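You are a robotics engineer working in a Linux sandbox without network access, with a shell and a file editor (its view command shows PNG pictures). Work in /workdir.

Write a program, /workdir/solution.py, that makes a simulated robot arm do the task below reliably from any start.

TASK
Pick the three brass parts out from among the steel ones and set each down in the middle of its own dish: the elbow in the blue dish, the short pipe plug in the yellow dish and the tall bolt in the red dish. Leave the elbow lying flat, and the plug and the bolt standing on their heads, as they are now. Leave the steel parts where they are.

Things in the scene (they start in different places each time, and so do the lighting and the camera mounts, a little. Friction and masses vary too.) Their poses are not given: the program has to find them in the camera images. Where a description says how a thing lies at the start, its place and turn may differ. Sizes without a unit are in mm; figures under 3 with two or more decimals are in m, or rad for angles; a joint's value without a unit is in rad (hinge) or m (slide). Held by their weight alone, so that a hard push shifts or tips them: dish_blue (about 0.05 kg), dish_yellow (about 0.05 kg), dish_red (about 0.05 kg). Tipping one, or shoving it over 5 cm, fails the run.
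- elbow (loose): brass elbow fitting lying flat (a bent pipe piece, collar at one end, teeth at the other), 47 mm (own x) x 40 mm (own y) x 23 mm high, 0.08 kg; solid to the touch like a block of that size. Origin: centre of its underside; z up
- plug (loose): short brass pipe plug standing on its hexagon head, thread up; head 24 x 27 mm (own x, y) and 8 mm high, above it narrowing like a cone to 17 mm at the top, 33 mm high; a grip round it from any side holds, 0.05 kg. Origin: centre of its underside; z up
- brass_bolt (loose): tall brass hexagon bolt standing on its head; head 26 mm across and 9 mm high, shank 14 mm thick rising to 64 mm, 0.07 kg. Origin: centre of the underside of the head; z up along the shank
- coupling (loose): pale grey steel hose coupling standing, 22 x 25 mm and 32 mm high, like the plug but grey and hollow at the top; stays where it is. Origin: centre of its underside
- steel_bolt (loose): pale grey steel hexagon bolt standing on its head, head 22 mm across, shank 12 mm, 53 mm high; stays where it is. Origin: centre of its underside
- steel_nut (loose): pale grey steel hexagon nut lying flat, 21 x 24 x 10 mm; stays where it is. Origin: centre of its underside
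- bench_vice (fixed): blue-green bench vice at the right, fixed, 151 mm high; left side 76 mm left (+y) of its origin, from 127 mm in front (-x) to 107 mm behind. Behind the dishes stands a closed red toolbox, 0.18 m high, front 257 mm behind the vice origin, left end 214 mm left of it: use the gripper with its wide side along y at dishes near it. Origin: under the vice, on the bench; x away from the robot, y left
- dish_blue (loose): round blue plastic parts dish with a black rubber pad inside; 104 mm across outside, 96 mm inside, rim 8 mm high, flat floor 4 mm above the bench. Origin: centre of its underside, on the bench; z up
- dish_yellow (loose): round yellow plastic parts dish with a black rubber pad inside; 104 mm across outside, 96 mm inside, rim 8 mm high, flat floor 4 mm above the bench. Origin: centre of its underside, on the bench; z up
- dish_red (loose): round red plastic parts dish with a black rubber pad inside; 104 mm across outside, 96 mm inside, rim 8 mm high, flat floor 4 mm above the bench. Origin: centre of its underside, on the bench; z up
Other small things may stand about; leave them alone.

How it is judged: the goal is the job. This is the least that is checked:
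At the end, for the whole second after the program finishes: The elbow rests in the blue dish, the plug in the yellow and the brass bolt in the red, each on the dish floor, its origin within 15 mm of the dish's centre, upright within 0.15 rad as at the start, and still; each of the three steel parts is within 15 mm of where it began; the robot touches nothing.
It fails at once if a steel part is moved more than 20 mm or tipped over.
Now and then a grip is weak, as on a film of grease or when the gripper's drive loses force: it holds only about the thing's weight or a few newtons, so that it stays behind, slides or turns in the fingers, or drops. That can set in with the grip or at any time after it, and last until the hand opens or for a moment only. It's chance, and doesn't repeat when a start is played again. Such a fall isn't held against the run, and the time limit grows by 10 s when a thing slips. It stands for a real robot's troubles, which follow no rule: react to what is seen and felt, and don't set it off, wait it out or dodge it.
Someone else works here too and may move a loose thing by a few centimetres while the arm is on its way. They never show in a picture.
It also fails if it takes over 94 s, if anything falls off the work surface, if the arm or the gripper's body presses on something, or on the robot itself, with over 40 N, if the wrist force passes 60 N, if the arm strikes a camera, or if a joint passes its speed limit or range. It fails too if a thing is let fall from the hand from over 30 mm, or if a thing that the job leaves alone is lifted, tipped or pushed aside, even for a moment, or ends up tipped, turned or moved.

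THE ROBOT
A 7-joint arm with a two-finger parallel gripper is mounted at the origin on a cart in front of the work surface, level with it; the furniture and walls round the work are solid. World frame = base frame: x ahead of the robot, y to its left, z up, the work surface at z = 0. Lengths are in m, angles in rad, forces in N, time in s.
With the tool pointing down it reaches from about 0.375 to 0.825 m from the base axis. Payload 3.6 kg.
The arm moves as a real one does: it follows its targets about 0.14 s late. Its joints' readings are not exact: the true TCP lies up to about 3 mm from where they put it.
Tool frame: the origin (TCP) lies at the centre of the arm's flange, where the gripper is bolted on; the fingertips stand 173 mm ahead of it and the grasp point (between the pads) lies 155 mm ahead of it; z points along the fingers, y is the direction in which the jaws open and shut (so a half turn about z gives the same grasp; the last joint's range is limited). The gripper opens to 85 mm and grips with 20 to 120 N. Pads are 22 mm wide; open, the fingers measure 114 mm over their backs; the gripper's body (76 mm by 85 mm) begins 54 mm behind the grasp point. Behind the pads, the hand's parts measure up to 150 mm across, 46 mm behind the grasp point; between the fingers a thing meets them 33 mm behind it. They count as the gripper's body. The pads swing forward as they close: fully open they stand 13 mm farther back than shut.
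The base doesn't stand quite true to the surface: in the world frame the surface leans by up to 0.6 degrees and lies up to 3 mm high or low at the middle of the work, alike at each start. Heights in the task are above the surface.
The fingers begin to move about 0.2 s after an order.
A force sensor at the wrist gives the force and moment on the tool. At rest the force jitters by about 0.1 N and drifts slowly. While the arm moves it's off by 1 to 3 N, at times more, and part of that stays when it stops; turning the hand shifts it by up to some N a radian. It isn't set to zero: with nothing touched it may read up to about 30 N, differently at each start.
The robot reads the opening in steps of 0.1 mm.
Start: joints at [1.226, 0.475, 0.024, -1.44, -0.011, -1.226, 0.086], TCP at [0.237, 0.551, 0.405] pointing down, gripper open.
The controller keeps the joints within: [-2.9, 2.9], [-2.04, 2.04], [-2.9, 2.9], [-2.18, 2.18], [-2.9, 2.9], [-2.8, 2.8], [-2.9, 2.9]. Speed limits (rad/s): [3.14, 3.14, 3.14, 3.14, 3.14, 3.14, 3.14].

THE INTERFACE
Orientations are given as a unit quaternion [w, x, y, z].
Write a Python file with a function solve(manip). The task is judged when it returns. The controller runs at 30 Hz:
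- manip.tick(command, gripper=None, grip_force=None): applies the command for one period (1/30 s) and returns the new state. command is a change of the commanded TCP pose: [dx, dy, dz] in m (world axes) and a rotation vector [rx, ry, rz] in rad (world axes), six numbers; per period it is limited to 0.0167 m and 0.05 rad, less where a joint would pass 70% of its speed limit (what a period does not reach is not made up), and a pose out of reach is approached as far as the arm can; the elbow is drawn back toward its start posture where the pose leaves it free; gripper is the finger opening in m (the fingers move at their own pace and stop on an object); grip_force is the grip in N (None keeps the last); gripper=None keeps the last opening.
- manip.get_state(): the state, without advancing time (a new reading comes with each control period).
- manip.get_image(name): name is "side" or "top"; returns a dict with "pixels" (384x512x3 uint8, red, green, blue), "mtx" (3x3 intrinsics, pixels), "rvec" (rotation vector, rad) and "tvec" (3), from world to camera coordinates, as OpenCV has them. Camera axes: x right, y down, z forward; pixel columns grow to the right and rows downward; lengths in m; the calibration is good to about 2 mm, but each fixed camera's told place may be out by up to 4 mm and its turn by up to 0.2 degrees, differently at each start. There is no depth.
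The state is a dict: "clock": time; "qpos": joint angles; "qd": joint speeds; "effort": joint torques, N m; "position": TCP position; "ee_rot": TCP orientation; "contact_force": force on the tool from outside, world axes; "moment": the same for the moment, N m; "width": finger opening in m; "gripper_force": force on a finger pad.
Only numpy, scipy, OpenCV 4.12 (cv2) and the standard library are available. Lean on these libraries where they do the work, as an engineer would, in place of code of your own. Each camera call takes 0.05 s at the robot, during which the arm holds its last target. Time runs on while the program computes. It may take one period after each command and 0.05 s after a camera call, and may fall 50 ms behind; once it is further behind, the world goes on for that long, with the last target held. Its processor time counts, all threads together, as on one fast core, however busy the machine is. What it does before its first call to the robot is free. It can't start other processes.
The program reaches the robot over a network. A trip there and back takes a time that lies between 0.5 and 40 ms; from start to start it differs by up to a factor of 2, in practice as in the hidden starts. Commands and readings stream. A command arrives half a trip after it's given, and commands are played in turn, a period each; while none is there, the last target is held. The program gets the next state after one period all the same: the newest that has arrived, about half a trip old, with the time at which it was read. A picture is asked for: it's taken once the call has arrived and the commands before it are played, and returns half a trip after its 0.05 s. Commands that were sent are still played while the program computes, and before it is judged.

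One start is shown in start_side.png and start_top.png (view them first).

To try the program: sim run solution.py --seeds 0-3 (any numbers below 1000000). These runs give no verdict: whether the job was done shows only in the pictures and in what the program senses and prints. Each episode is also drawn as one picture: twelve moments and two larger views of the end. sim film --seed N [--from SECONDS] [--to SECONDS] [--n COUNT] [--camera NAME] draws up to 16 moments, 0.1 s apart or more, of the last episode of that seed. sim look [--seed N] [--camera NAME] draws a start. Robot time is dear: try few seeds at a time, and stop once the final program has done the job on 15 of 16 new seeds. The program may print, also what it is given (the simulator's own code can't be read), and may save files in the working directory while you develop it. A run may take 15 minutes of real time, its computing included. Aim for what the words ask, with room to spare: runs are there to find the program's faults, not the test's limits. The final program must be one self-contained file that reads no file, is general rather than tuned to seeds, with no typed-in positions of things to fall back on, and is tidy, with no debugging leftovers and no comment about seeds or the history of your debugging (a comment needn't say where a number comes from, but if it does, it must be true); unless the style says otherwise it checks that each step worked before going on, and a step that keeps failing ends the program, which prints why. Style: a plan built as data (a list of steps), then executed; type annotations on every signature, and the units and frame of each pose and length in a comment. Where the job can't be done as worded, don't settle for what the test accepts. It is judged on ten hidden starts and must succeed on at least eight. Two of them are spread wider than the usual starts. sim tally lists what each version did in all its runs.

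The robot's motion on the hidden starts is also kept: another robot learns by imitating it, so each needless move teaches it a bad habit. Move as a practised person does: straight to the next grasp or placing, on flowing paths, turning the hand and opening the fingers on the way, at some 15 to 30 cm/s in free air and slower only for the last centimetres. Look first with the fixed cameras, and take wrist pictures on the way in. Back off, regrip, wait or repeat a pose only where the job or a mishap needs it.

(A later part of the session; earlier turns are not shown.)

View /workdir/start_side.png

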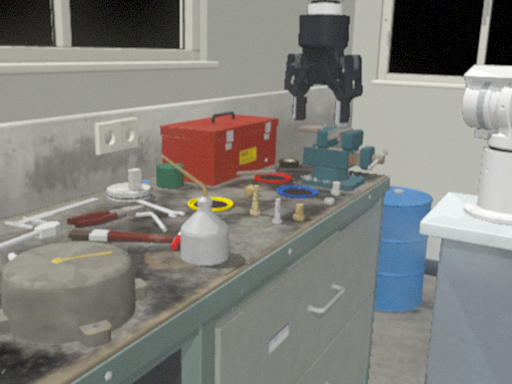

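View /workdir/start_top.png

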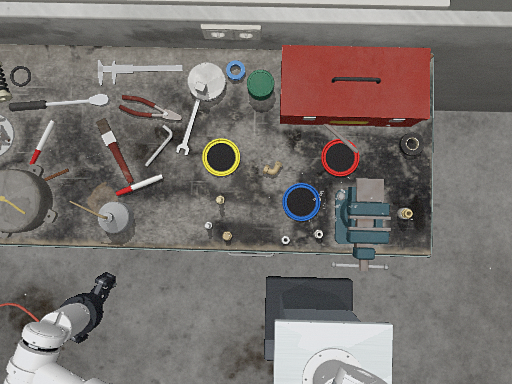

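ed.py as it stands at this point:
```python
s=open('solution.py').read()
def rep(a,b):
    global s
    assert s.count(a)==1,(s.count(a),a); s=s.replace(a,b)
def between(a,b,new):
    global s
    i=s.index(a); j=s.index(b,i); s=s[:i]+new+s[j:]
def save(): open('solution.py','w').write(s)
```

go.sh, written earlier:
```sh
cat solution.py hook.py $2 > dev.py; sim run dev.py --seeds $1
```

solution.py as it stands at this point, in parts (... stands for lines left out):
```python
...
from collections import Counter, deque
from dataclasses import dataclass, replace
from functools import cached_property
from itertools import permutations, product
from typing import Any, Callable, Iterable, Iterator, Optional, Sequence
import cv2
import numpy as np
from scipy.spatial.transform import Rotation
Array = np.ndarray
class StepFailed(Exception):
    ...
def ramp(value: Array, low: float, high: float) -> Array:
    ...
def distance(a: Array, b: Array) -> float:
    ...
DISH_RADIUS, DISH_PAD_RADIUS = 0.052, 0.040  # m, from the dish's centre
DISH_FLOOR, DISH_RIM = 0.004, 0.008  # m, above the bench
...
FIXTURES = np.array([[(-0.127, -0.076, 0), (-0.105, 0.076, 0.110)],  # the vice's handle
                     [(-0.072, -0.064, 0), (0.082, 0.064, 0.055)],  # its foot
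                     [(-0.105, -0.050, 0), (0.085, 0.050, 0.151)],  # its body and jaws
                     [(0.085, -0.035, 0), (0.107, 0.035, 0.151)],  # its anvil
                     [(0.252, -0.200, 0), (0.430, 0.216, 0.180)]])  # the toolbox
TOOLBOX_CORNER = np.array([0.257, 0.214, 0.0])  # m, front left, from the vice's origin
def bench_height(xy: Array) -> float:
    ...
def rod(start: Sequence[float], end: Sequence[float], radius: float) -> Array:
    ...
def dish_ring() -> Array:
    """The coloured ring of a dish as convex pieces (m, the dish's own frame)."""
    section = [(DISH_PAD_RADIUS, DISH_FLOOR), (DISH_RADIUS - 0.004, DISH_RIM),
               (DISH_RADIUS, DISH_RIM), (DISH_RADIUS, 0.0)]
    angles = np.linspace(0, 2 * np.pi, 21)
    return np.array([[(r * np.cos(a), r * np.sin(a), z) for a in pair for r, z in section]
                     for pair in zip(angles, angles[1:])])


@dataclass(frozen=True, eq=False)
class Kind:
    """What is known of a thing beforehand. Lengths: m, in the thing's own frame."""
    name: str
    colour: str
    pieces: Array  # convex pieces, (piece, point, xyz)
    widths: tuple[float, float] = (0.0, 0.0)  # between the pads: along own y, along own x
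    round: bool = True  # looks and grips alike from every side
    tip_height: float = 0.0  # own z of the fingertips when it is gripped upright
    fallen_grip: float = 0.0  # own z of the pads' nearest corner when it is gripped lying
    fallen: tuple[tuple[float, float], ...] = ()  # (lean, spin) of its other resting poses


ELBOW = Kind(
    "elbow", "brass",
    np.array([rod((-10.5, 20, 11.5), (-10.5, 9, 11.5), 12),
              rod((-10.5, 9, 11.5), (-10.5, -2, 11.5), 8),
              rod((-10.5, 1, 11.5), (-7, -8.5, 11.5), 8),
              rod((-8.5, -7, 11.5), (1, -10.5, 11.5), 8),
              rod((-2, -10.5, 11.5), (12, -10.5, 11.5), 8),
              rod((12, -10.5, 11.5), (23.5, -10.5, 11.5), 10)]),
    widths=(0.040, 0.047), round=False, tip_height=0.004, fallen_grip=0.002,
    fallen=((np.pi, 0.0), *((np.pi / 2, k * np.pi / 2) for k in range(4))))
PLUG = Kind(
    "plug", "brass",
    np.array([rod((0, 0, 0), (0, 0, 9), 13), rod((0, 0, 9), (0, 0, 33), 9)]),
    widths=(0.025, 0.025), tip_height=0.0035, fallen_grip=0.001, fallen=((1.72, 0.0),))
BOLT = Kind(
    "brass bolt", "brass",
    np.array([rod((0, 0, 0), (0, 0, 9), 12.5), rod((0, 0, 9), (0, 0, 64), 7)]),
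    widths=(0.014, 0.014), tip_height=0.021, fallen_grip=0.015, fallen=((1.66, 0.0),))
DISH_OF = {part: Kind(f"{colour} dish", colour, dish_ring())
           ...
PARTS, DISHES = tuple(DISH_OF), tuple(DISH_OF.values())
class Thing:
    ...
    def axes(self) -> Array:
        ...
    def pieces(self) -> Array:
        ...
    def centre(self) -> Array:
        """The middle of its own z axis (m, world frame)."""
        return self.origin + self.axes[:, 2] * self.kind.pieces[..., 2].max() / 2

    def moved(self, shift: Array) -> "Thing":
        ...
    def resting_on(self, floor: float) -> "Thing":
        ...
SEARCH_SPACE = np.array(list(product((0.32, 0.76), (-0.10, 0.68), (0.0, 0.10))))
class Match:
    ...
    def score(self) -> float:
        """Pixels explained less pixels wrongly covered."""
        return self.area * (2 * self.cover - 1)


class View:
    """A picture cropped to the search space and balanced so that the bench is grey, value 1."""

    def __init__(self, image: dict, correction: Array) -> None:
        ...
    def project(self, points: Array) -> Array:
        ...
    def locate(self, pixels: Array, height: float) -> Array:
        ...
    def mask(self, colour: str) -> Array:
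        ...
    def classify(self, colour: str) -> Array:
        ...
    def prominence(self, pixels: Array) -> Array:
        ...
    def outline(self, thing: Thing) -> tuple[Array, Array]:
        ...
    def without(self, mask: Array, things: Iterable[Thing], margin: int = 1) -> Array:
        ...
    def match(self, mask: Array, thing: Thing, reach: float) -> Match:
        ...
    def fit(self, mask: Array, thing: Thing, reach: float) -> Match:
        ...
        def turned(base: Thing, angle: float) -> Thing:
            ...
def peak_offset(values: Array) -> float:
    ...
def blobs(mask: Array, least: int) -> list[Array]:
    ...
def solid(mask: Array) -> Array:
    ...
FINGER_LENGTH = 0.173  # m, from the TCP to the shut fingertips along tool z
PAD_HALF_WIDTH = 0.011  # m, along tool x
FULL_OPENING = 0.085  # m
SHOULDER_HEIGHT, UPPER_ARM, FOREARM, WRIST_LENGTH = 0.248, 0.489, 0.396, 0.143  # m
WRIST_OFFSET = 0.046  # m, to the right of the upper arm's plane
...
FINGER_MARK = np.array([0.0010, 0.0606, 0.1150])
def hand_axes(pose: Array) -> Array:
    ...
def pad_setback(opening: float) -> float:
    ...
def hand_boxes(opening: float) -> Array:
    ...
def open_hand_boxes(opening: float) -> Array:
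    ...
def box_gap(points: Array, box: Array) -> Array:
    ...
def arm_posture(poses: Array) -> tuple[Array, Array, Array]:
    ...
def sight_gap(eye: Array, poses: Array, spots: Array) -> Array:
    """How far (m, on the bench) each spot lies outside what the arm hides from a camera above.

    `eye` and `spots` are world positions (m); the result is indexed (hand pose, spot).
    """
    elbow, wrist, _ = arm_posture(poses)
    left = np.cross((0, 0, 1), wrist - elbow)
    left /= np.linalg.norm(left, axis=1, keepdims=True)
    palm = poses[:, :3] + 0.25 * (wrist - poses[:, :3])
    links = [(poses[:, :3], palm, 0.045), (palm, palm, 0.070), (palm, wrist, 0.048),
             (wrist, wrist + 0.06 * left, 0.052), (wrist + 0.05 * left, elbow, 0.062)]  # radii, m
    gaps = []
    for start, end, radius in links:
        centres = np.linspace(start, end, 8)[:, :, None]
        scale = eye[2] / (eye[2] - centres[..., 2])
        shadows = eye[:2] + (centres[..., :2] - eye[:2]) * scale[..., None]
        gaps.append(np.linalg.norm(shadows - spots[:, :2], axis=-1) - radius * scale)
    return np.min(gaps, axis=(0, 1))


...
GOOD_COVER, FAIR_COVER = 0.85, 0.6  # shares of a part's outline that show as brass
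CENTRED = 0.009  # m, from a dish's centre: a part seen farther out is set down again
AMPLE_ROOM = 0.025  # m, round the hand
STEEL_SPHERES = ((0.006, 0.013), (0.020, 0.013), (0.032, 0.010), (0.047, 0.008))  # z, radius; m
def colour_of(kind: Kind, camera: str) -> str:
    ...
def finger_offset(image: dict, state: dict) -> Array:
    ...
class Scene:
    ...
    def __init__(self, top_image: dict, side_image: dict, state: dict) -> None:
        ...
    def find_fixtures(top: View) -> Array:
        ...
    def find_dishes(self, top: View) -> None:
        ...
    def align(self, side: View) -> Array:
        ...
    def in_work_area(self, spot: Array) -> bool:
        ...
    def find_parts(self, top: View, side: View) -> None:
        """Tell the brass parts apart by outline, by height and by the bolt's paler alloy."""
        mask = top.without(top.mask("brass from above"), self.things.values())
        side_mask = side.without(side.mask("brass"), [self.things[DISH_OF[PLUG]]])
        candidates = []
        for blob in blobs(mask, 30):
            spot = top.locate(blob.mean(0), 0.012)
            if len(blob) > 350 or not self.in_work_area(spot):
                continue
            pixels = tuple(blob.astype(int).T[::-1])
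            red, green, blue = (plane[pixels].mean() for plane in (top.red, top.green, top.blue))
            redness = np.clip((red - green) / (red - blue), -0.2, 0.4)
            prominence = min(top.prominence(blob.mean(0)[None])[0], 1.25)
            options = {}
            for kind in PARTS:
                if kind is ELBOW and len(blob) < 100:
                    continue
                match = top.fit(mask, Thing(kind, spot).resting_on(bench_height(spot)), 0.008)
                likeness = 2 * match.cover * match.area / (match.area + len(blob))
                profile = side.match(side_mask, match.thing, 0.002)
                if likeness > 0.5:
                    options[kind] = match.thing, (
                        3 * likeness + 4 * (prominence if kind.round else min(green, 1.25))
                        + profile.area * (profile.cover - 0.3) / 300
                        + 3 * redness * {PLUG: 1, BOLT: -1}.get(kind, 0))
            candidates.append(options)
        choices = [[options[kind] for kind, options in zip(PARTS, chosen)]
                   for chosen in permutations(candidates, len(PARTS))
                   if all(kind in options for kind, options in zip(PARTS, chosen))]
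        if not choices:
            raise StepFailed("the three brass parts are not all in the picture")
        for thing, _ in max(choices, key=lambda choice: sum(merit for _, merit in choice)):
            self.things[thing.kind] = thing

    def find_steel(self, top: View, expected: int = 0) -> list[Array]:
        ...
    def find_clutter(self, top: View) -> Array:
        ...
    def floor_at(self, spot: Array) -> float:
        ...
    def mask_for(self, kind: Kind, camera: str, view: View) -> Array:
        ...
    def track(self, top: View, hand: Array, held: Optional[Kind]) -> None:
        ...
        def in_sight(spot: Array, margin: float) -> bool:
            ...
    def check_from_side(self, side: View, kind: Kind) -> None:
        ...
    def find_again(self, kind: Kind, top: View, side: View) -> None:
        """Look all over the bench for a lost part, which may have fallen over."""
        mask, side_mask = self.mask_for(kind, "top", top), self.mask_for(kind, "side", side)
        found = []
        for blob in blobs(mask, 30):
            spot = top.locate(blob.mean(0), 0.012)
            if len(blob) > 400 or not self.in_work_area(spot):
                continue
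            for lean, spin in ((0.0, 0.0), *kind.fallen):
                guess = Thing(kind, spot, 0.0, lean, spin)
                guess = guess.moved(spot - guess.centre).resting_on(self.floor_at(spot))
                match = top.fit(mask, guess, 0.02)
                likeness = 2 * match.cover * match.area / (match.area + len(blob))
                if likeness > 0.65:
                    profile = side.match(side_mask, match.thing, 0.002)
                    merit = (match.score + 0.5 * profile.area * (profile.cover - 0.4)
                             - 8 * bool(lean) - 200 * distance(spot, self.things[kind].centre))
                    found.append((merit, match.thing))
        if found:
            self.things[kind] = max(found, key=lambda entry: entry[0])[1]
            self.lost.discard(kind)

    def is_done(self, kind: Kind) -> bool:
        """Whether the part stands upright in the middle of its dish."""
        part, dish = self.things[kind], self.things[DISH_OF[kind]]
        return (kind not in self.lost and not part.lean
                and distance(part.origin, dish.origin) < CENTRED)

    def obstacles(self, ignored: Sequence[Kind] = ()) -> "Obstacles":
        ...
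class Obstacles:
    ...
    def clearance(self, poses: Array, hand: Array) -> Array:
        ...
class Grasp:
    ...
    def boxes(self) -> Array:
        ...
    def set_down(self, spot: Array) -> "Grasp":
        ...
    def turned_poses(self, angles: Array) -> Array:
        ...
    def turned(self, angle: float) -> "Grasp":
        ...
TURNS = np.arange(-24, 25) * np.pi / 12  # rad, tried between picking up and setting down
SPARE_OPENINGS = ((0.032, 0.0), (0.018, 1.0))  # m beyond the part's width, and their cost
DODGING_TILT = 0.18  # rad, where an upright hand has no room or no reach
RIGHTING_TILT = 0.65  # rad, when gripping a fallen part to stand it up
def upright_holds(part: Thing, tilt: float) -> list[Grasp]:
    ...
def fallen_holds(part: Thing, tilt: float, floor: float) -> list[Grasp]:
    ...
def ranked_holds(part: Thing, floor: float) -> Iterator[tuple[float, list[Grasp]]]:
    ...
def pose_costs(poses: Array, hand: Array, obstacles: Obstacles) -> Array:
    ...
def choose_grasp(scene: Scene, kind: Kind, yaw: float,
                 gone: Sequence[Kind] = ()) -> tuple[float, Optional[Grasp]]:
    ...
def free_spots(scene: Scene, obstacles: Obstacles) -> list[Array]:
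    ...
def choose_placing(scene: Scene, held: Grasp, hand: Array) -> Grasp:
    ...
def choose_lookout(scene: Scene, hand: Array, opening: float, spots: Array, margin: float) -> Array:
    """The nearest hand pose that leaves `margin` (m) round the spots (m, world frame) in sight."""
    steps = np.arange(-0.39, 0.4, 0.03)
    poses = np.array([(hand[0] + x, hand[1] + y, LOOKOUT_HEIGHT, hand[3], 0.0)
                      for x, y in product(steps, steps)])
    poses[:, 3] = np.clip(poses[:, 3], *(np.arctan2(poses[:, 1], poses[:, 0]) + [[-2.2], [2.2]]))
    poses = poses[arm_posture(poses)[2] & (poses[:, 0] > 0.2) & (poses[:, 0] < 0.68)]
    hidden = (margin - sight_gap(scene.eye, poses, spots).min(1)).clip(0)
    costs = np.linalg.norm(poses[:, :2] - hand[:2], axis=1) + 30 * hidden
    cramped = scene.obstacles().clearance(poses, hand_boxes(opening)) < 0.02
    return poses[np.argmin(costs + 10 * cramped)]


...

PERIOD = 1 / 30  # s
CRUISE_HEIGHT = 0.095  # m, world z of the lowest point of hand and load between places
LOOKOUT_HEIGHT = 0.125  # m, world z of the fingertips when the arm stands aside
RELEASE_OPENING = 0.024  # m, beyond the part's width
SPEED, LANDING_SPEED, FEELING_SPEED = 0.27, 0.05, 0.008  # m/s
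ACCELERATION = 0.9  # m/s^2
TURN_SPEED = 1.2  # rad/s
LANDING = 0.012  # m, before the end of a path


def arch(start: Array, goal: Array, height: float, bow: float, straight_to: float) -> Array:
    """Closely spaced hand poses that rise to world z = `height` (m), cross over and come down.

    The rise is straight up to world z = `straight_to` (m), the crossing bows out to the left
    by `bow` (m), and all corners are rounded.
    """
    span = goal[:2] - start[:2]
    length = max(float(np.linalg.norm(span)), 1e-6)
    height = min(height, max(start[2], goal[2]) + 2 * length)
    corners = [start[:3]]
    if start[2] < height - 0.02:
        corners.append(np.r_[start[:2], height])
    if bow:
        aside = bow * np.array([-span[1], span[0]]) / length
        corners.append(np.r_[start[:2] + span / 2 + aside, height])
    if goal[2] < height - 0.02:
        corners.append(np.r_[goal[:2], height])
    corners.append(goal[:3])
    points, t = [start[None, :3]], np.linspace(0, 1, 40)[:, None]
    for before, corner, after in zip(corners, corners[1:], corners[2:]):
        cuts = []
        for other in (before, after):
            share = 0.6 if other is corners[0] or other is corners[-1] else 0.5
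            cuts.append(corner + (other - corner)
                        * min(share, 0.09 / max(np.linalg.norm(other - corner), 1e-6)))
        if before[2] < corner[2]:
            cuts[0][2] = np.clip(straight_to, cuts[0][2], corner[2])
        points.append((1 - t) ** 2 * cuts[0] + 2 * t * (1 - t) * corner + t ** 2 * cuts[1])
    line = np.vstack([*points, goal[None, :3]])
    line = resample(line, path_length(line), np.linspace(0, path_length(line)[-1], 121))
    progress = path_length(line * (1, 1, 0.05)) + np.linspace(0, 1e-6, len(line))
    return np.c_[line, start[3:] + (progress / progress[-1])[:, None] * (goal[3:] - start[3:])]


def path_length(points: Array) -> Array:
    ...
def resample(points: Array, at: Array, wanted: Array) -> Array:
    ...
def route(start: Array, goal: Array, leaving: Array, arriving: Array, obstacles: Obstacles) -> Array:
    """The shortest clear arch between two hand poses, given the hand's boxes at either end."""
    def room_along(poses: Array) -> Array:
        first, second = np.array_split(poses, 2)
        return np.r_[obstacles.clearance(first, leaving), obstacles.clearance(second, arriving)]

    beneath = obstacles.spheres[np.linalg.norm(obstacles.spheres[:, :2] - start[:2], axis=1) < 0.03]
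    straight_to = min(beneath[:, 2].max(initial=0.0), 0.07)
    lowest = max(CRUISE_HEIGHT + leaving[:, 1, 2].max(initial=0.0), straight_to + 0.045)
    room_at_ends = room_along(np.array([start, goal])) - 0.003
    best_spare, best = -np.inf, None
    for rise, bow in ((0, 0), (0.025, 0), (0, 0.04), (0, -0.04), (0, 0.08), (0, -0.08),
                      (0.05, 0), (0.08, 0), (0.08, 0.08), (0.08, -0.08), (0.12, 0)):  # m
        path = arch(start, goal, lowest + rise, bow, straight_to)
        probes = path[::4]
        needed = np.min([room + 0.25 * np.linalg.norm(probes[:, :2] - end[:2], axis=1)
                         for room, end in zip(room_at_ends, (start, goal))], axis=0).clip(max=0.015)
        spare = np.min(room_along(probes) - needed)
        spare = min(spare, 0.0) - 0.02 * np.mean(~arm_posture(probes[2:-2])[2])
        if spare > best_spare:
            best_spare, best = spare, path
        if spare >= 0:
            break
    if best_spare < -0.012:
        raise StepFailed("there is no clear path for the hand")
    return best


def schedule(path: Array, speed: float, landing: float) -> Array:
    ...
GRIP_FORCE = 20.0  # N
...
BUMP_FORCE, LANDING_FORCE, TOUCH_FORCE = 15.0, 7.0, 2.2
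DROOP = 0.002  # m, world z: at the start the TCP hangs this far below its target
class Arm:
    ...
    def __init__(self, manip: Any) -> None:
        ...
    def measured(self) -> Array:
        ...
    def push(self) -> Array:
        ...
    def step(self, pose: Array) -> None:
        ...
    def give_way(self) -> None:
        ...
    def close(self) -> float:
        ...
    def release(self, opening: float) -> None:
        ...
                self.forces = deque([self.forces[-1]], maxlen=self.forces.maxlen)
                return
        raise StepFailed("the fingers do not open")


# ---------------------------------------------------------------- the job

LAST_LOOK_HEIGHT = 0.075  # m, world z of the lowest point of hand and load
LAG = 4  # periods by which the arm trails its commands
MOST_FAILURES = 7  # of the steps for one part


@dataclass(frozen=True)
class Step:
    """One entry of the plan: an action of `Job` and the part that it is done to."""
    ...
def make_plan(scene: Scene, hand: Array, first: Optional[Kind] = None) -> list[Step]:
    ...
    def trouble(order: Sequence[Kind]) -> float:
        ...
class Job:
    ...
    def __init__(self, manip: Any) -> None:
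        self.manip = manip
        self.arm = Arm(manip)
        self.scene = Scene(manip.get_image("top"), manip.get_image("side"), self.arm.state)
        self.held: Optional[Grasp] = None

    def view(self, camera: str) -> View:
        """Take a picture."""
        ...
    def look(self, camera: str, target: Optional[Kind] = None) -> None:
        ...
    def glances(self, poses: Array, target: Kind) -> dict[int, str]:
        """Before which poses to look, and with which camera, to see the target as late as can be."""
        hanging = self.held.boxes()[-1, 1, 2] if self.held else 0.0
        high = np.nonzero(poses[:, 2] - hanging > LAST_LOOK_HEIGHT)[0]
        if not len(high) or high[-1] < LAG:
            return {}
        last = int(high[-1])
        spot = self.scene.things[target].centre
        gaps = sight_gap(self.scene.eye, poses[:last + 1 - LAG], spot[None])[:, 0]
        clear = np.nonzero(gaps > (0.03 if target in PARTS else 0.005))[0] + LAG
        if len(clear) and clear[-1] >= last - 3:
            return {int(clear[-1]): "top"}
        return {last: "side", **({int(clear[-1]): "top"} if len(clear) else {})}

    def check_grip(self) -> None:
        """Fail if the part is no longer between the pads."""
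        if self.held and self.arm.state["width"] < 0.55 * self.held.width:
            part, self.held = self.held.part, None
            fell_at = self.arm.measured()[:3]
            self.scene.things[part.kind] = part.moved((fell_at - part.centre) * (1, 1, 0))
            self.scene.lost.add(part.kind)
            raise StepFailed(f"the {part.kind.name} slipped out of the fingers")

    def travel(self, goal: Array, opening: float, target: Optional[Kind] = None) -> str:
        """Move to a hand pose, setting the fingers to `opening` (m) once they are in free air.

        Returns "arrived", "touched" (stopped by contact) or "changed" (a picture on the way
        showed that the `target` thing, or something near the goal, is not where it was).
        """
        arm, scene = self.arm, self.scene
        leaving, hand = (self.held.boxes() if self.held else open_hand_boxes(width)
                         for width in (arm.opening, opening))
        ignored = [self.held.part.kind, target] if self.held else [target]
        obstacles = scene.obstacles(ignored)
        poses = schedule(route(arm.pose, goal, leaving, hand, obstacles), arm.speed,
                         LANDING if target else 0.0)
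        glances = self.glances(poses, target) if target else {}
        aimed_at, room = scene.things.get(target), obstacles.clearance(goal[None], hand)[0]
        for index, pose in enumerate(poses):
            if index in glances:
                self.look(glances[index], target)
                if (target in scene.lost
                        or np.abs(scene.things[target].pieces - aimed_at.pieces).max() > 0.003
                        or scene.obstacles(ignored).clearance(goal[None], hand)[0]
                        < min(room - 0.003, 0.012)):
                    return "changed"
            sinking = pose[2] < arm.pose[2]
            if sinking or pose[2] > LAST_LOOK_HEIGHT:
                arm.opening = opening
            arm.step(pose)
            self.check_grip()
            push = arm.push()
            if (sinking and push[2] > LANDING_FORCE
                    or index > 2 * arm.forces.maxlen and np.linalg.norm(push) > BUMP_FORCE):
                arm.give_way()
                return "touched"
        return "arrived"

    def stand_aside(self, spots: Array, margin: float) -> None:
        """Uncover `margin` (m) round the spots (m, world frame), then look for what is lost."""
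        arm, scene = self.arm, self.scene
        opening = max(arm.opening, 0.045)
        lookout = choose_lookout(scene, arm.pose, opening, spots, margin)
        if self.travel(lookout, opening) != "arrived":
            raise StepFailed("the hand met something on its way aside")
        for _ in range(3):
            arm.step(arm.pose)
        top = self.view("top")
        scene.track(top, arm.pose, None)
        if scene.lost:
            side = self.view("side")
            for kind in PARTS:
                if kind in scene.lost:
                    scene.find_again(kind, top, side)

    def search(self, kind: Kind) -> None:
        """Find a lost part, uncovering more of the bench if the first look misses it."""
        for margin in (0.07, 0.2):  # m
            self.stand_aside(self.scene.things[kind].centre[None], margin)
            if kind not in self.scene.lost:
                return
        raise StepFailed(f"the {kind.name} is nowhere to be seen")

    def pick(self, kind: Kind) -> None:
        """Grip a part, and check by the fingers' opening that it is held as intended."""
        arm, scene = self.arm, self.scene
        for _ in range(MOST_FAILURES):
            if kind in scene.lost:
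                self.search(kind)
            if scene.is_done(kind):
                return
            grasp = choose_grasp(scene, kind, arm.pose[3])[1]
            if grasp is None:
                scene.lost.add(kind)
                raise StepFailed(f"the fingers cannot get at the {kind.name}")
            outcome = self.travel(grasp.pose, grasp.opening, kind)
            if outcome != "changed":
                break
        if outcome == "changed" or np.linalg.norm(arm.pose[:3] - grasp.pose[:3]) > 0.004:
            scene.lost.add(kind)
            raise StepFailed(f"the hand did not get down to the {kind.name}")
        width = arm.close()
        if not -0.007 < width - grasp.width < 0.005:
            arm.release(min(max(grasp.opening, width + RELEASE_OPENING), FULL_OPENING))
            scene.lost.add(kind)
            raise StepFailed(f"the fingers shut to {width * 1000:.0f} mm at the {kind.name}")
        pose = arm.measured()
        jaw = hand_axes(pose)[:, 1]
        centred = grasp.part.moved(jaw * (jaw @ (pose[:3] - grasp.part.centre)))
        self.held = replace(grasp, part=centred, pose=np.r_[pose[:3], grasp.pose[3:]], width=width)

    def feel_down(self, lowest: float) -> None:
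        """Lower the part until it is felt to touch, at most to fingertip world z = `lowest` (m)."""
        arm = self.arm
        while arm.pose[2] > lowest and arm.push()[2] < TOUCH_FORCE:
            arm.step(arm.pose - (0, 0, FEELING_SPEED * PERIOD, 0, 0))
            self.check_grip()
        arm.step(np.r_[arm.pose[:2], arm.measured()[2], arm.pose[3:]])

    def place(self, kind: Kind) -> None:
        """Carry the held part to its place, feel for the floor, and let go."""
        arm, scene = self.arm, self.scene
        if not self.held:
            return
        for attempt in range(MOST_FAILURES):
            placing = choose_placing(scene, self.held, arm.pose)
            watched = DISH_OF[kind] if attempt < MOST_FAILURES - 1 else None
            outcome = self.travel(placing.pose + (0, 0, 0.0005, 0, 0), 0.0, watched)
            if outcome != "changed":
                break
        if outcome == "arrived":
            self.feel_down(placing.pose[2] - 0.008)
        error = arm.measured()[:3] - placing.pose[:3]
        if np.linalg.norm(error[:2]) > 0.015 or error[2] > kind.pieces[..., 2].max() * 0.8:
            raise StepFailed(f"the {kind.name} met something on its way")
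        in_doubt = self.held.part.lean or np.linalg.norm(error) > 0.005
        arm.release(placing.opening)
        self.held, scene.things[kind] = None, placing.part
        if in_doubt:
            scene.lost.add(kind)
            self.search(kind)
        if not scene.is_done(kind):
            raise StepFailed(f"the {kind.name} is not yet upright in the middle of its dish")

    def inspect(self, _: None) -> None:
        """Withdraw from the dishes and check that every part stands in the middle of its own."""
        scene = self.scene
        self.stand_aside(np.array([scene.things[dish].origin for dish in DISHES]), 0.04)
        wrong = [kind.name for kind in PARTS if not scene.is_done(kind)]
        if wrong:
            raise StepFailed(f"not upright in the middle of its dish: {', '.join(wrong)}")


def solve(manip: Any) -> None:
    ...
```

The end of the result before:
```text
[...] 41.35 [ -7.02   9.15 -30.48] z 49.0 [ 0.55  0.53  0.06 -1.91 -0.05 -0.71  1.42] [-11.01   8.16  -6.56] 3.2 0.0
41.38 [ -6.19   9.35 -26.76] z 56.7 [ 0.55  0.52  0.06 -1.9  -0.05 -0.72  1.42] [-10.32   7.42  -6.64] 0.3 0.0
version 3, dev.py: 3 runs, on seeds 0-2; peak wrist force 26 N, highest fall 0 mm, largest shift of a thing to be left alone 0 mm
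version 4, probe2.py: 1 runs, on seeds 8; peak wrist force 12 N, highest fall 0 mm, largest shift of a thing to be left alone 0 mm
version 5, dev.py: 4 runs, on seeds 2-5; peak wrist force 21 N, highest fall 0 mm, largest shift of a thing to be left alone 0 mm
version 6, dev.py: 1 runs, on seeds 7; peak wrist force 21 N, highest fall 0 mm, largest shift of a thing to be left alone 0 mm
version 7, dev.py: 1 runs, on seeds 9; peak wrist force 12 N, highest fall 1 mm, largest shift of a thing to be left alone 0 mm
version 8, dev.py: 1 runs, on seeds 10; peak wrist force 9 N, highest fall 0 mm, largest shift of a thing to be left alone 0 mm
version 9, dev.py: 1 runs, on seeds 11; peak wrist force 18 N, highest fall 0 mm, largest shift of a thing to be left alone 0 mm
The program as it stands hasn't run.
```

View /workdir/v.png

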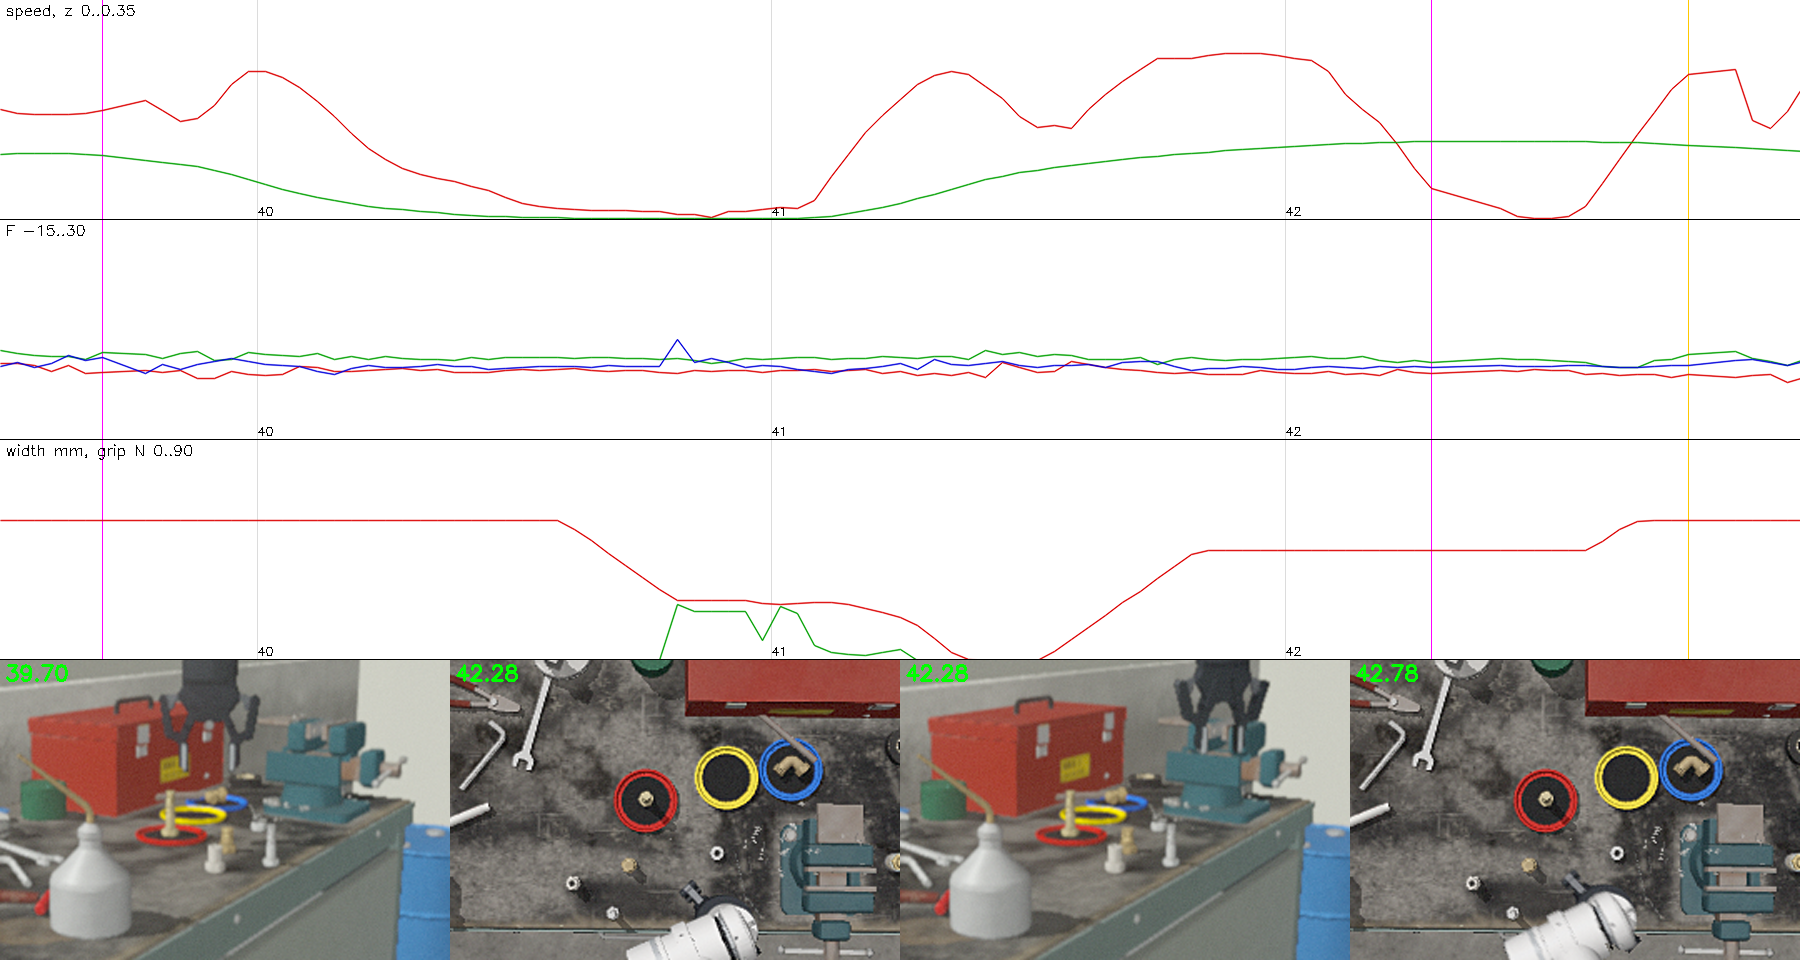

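```bash
cd /workdir; python3 - <<'E'
from ed import *
rep("(wrist, wrist + 0.06 * left, 0.052)","(wrist, motor, 0.050)")
rep('''    links = [''','''    motor = wrist + 0.075 * left + 0.03 * (elbow - wrist)
    links = [''')
rep('''    height = min(height, max(start[2], goal[2]) + 2 * length)
''','')
rep('''    lowest = max(CRUISE_HEIGHT + leaving[:, 1, 2].max(initial=0.0), straight_to + 0.045)
''','''    cruise = max(CRUISE_HEIGHT + leaving[:, 1, 2].max(initial=0.0), straight_to + 0.045)
    hop = max(start[2], goal[2] + max(2 * distance(start, goal), 0.025))
''')
rep("lowest + rise","min(cruise, hop) + rise")
rep('''    return poses[np.argmin(costs + 10 * cramped)]''','''    for box in scene.fixtures:
        cramped |= box_gap(poses[:, :3], box) < 0.09
    return poses[np.argmin(costs + 10 * cramped)]''')
rep('''        high = np.nonzero(poses[:, 2] - hanging > LAST_LOOK_HEIGHT)[0]
''','''        top = self.scene.things[target].pieces[..., 2].max()
        high = np.nonzero(poses[:, 2] - hanging > max(top, 0.02) + LAST_LOOK)[0]
''')
rep("LAST_LOOK_HEIGHT = 0.075  # m, world z of the lowest point of hand and load\n","LAST_LOOK = 0.016  # m, from the top of the target up to the lowest point of hand and load\nFREE_AIR = 0.075  # m, world z above all the parts\n")
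rep("pose[2] > LAST_LOOK_HEIGHT","pose[2] > FREE_AIR")
between("    def check_grip","    def travel",'''    def check_grip(self) -> None:
        """Fail if the part is no longer between the pads, and note if it may have slid."""
        if not self.held:
            return
        width, squeeze = self.arm.state["width"], self.arm.state["gripper_force"]
        if width < 0.55 * self.held.width:
            part, self.held = self.held.part, None
            fell_at = self.arm.measured()[:3]
            self.scene.things[part.kind] = part.moved((fell_at - part.centre) * (1, 1, 0))
            self.scene.lost.add(part.kind)
            raise StepFailed(f"the {part.kind.name} slipped out of the fingers")
        firm = squeeze > 0.6 * GRIP_FORCE
        self.faltered |= not firm or width < self.held.width - 0.0025
        self.may_hang_low |= self.faltered and firm

''')
rep('''        self.held: Optional[Grasp] = None
''','''        self.held: Optional[Grasp] = None
        self.faltered = False  # the present grip has given way at some time
        self.may_hang_low = False  # ... and holds again, so the part could be rammed down
''')
rep('''width=width)
''','''width=width)
        self.faltered = self.may_hang_low = False
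''')
rep('''            arm.step(pose)
            self.check_grip()
''','''            was_low = self.may_hang_low
            arm.step(pose)
            self.check_grip()
            if self.may_hang_low and not was_low:
                return "changed"
''')
rep('''or "changed" (a picture on the way
        showed that the `target` thing, or something near the goal, is not where it was).''','''or "changed": the `target` thing
        or something near the goal is not where it was, or the held part may have slid.''')
between("    def feel_down","    def place(",'''    def feel_down(self, lowest: float, speed: float) -> bool:
        """Lower the part at `speed` (m/s), at most to fingertip world z = `lowest` (m).

        Returns whether it was felt to touch down.
        """
        arm = self.arm
        while (arm.push()[2] < TOUCH_FORCE and arm.measured()[2] > lowest
               and arm.pose[2] > lowest - 0.005):
            arm.step(arm.pose - (0, 0, speed * PERIOD, 0, 0))
            self.check_grip()
        arm.step(np.r_[arm.pose[:2], arm.measured()[2], arm.pose[3:]])
        return bool(arm.push()[2] > TOUCH_FORCE / 2)

''')
between("        for attempt in range(MOST","        arm.release(placing",'''        outcome = "changed"
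        for _ in range(MOST_FAILURES):
            placing = choose_placing(scene, self.held, arm.pose)
            slide = kind.height - kind.tip_height  # m, the most that it can hang too low
            hover = slide if self.may_hang_low else 0.0005 + 0.002 * bool(self.held.part.lean)
            outcome = self.travel(placing.pose + (0, 0, hover, 0, 0), 0.0, DISH_OF[kind])
            if outcome != "changed":
                break
        if outcome == "changed":
            raise StepFailed(f"the {DISH_OF[kind].name} does not stay in one place")
        touched = outcome == "touched" or self.feel_down(
            placing.pose[2] - 0.0025, FEELING_SPEED * (2 if self.may_hang_low else 1))
        error = arm.measured()[:3] - placing.pose[:3]
        if np.linalg.norm(error[:2]) > 0.015 or error[2] > slide + 0.008:
            raise StepFailed(f"the {kind.name} met something on its way")
        in_doubt = self.held.part.lean or not touched or np.linalg.norm(error) > 0.005
''')
rep('''        outcome = "changed"
        for _''','''        for _''')
rep('''other resting poses
''','''other resting poses

    @property
    def height(self) -> float:
        """Its extent (m) along its own z."""
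        return float(self.pieces[..., 2].max())
''')
rep("self.kind.pieces[..., 2].max() / 2","self.kind.height / 2")
between("    def stand_aside","    def search",'''    def stand_aside(self, spots: Array, margin: float, doubted: Sequence[Kind]) -> None:
        """Uncover `margin` (m) round the spots (m, world frame) and see how the parts lie."""
        arm, scene = self.arm, self.scene
        opening = arm.opening or 0.05
        lookout = choose_lookout(scene, arm.pose, opening, spots, margin)
        if self.travel(lookout, opening) != "arrived":
            raise StepFailed("the hand met something on its way aside")
        arm.step(arm.pose)
        side, top = self.view("side"), self.view("top")
        scene.track(top, arm.pose, None)
        for kind in PARTS:
            if kind in doubted or kind in scene.lost:
                scene.find_again(kind, top, side)

''')
rep("centre[None], margin)","centre[None], margin, [kind])")
rep("for dish in DISHES]), 0.04)","for dish in DISHES]), 0.04, PARTS)")
between("        found = []\n        for blob in blobs(mask, 30)","    def is_done",'''        found = []
        for blob in blobs(mask, 30):
            spot = top.locate(blob.mean(0), 0.012)
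            if len(blob) > 400 or not self.in_work_area(spot):
                continue
            fits = []
            for lean, spin in ((0.0, 0.0), *kind.fallen):
                guess = Thing(kind, spot, 0.0, lean, spin)
                guess = guess.moved(spot - guess.centre).resting_on(self.floor_at(spot))
                match = top.fit(mask, guess, 0.02)
                if match.likeness(blob) > 0.65:
                    fits.append((match, side.match(side_mask, match.thing, 0.002)))
            # The side view counts only as far as nothing hides the part from it.
            trust = 0.6 * ramp(max((profile.cover for _, profile in fits), default=0.0), 0.6, 0.9)
            doubt = 200 * distance(spot, self.things[kind].centre)
            found += [(match.score + trust * profile.score - 10 * bool(match.thing.lean) - doubt,
                       match.thing) for match, profile in fits]
        if found:
            self.things[kind] = max(found, key=lambda entry: entry[0])[1]
            self.lost.discard(kind)

''')
rep('''        return self.area * (2 * self.cover - 1)
''','''        return self.area * (2 * self.cover - 1)

    def likeness(self, blob: Array) -> float:
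        """Dice overlap (0 to 1) of the outline and the patch of pixels that it was fitted to."""
        return 2 * self.cover * self.area / (self.area + len(blob))
''')
rep("likeness = 2 * match.cover * match.area / (match.area + len(blob))","likeness = match.likeness(blob)")
rep("TURN_SPEED = 1.2 ","TURN_SPEED = 1.35 ")
save()
E
OMP_NUM_THREADS=1 python3 off.py | cut -c1-160
cat > x.py <<'E'

def _prelude(r):
    o=Job.pick
    def pick(j,k):
        o(j,k)
        if k is BOLT: j.held=replace(j.held,part=j.held.part.moved(np.array([0,0,.012])))   # as if it had slid down unnoticed
        if k is PLUG: j.faltered=True
    Job.pick=pick
E
sh go.sh 12 x.py
```

```text
6 ('brass bolt', array([0.021, 0.025, 0.007, 0.   , 0.116]))
13 ('plug', array([0.016, 0.021, 0.012, 0.18 , 0.103]))
32 ('plug', array([0.006, 0.019, 0.006, 0.   , 0.098]))
36 ('side alarm', 'elbow', array([-3.383,  2.909]))
38 ('elbow', array([0.018, 0.012, 0.012, 0.   , 0.179]))
45 ('elbow', array([0.006, 0.025, 0.006, 0.   , 0.1  ]))
57 nomark
59 ('brass bolt', array([0.022, 0.025, 0.007, 0.   , 0.116]))
60 ('side alarm', 'plug', array([-2.137,  3.044])) ('plug', array([0.025, 0.025, 0.025, 0.18 , 0.103]))
69 ('elbow', array([0.006, 0.021, 0.006, 0.   , 0.124]))
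76 ('brass bolt', array([0.02 , 0.023, 0.007, 0.   , 0.116]))
103 ('elbow', array([0.02 , 0.02 , 0.018, 0.   , 0.1  ]))
118 ('side alarm', 'elbow', array([0.064, 2.629]))
129 ('side alarm', 'elbow', array([-1.995,  2.715]))
135 ('steel', array([0.394, 0.236, 0.391, 0.234, 0.464, 0.177, 0.445, 0.325]))
178 nomark
[0.012 0.018 0.008] [0.015 0.043 0.028] [ 0.36   0.013 -0.001] [0.607 0.485 0.001]
blue dish noticed 1.0 err [0.002 0.004 0.005 0.006]
yellow dish noticed 1.0 err [0.001 0.003 0.005 0.007]
red dish noticed 1.0 err [0.002 0.004 0.005 0.007]
elbow noticed 0.97 err [0.004 0.008 0.019 0.031]
plug noticed 0.905 err [0.004 0.008 0.015 0.039]
brass bolt noticed 0.955 err [0.003 0.009 0.034 0.077]
seed 12: ran (19.27 s, 0.09 s of it while the program computed)
  peaks (forces smoothed over 0.04 s; joint_speed as a share of its limit): {'wrist_N': 49.47, 'joint_speed': 0.4}
  printed:
    corr {'top': array([-1.785,  0.127]), 'side': array([-1.537, -0.069])} steel 3 elbow(461,144,-1 h2.85 l0.00 s0.0) plug(465,248,-1 h0.00 l0.00 s0.0) brass bolt(437,468,-0 h0.00 l0.00 s0.0)
    0.00-1.87 brass bolt [0.437 0.468 0.021 1.047 0.   ] 0.046 arrived
      closed 13.0 F 22.9 err [ 0.6  1.  -0.1]
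    2.37-4.94 red dish [0.584 0.074 0.013 1.047 0.   ] 0.000 touched
    5.21-6.31 None [0.585 0.229 0.125 1.055 0.   ] 0.037 arrived
      6.34 find_again brass bolt(583,73,4 h0.00 l0.00 s0.0) -> brass bolt(585,77,4 h0.00 l0.00 s0.0)
      6.34 find_again lost: []
    6.34-7.79 elbow [0.461 0.144 0.003 1.277 0.   ] 0.079 arrived
      closed 46.6 F 21.7 err [ 1.1  1.  -0.2]
    8.29-10.19 blue dish [0.589 0.331 0.009 1.277 0.   ] 0.000 arrived
    10.76-12.34 plug [0.465 0.248 0.003 2.094 0.   ] 0.057 arrived
      closed 24.0 F 19.8 err [-1.  -0.1 -0.7]
    12.84-12.88 yellow dish [0.585 0.224 0.007 2.094 0.   ] 0.000 changed
    12.88-14.32 yellow dish [0.585 0.224 0.036 2.094 0.   ] 0.000 arrived
    16.62-17.75 None [0.435 0.224 0.125 2.094 0.   ] 0.048 arrived
    Done: the three brass parts stand in the middle of their dishes.
    rec 1799217913_6768
    OFFSETS mm [2.7, 1.0, 4.3]
seed 12 drawn, picture: /workdir/pics/film_18_12.png
1 run
```

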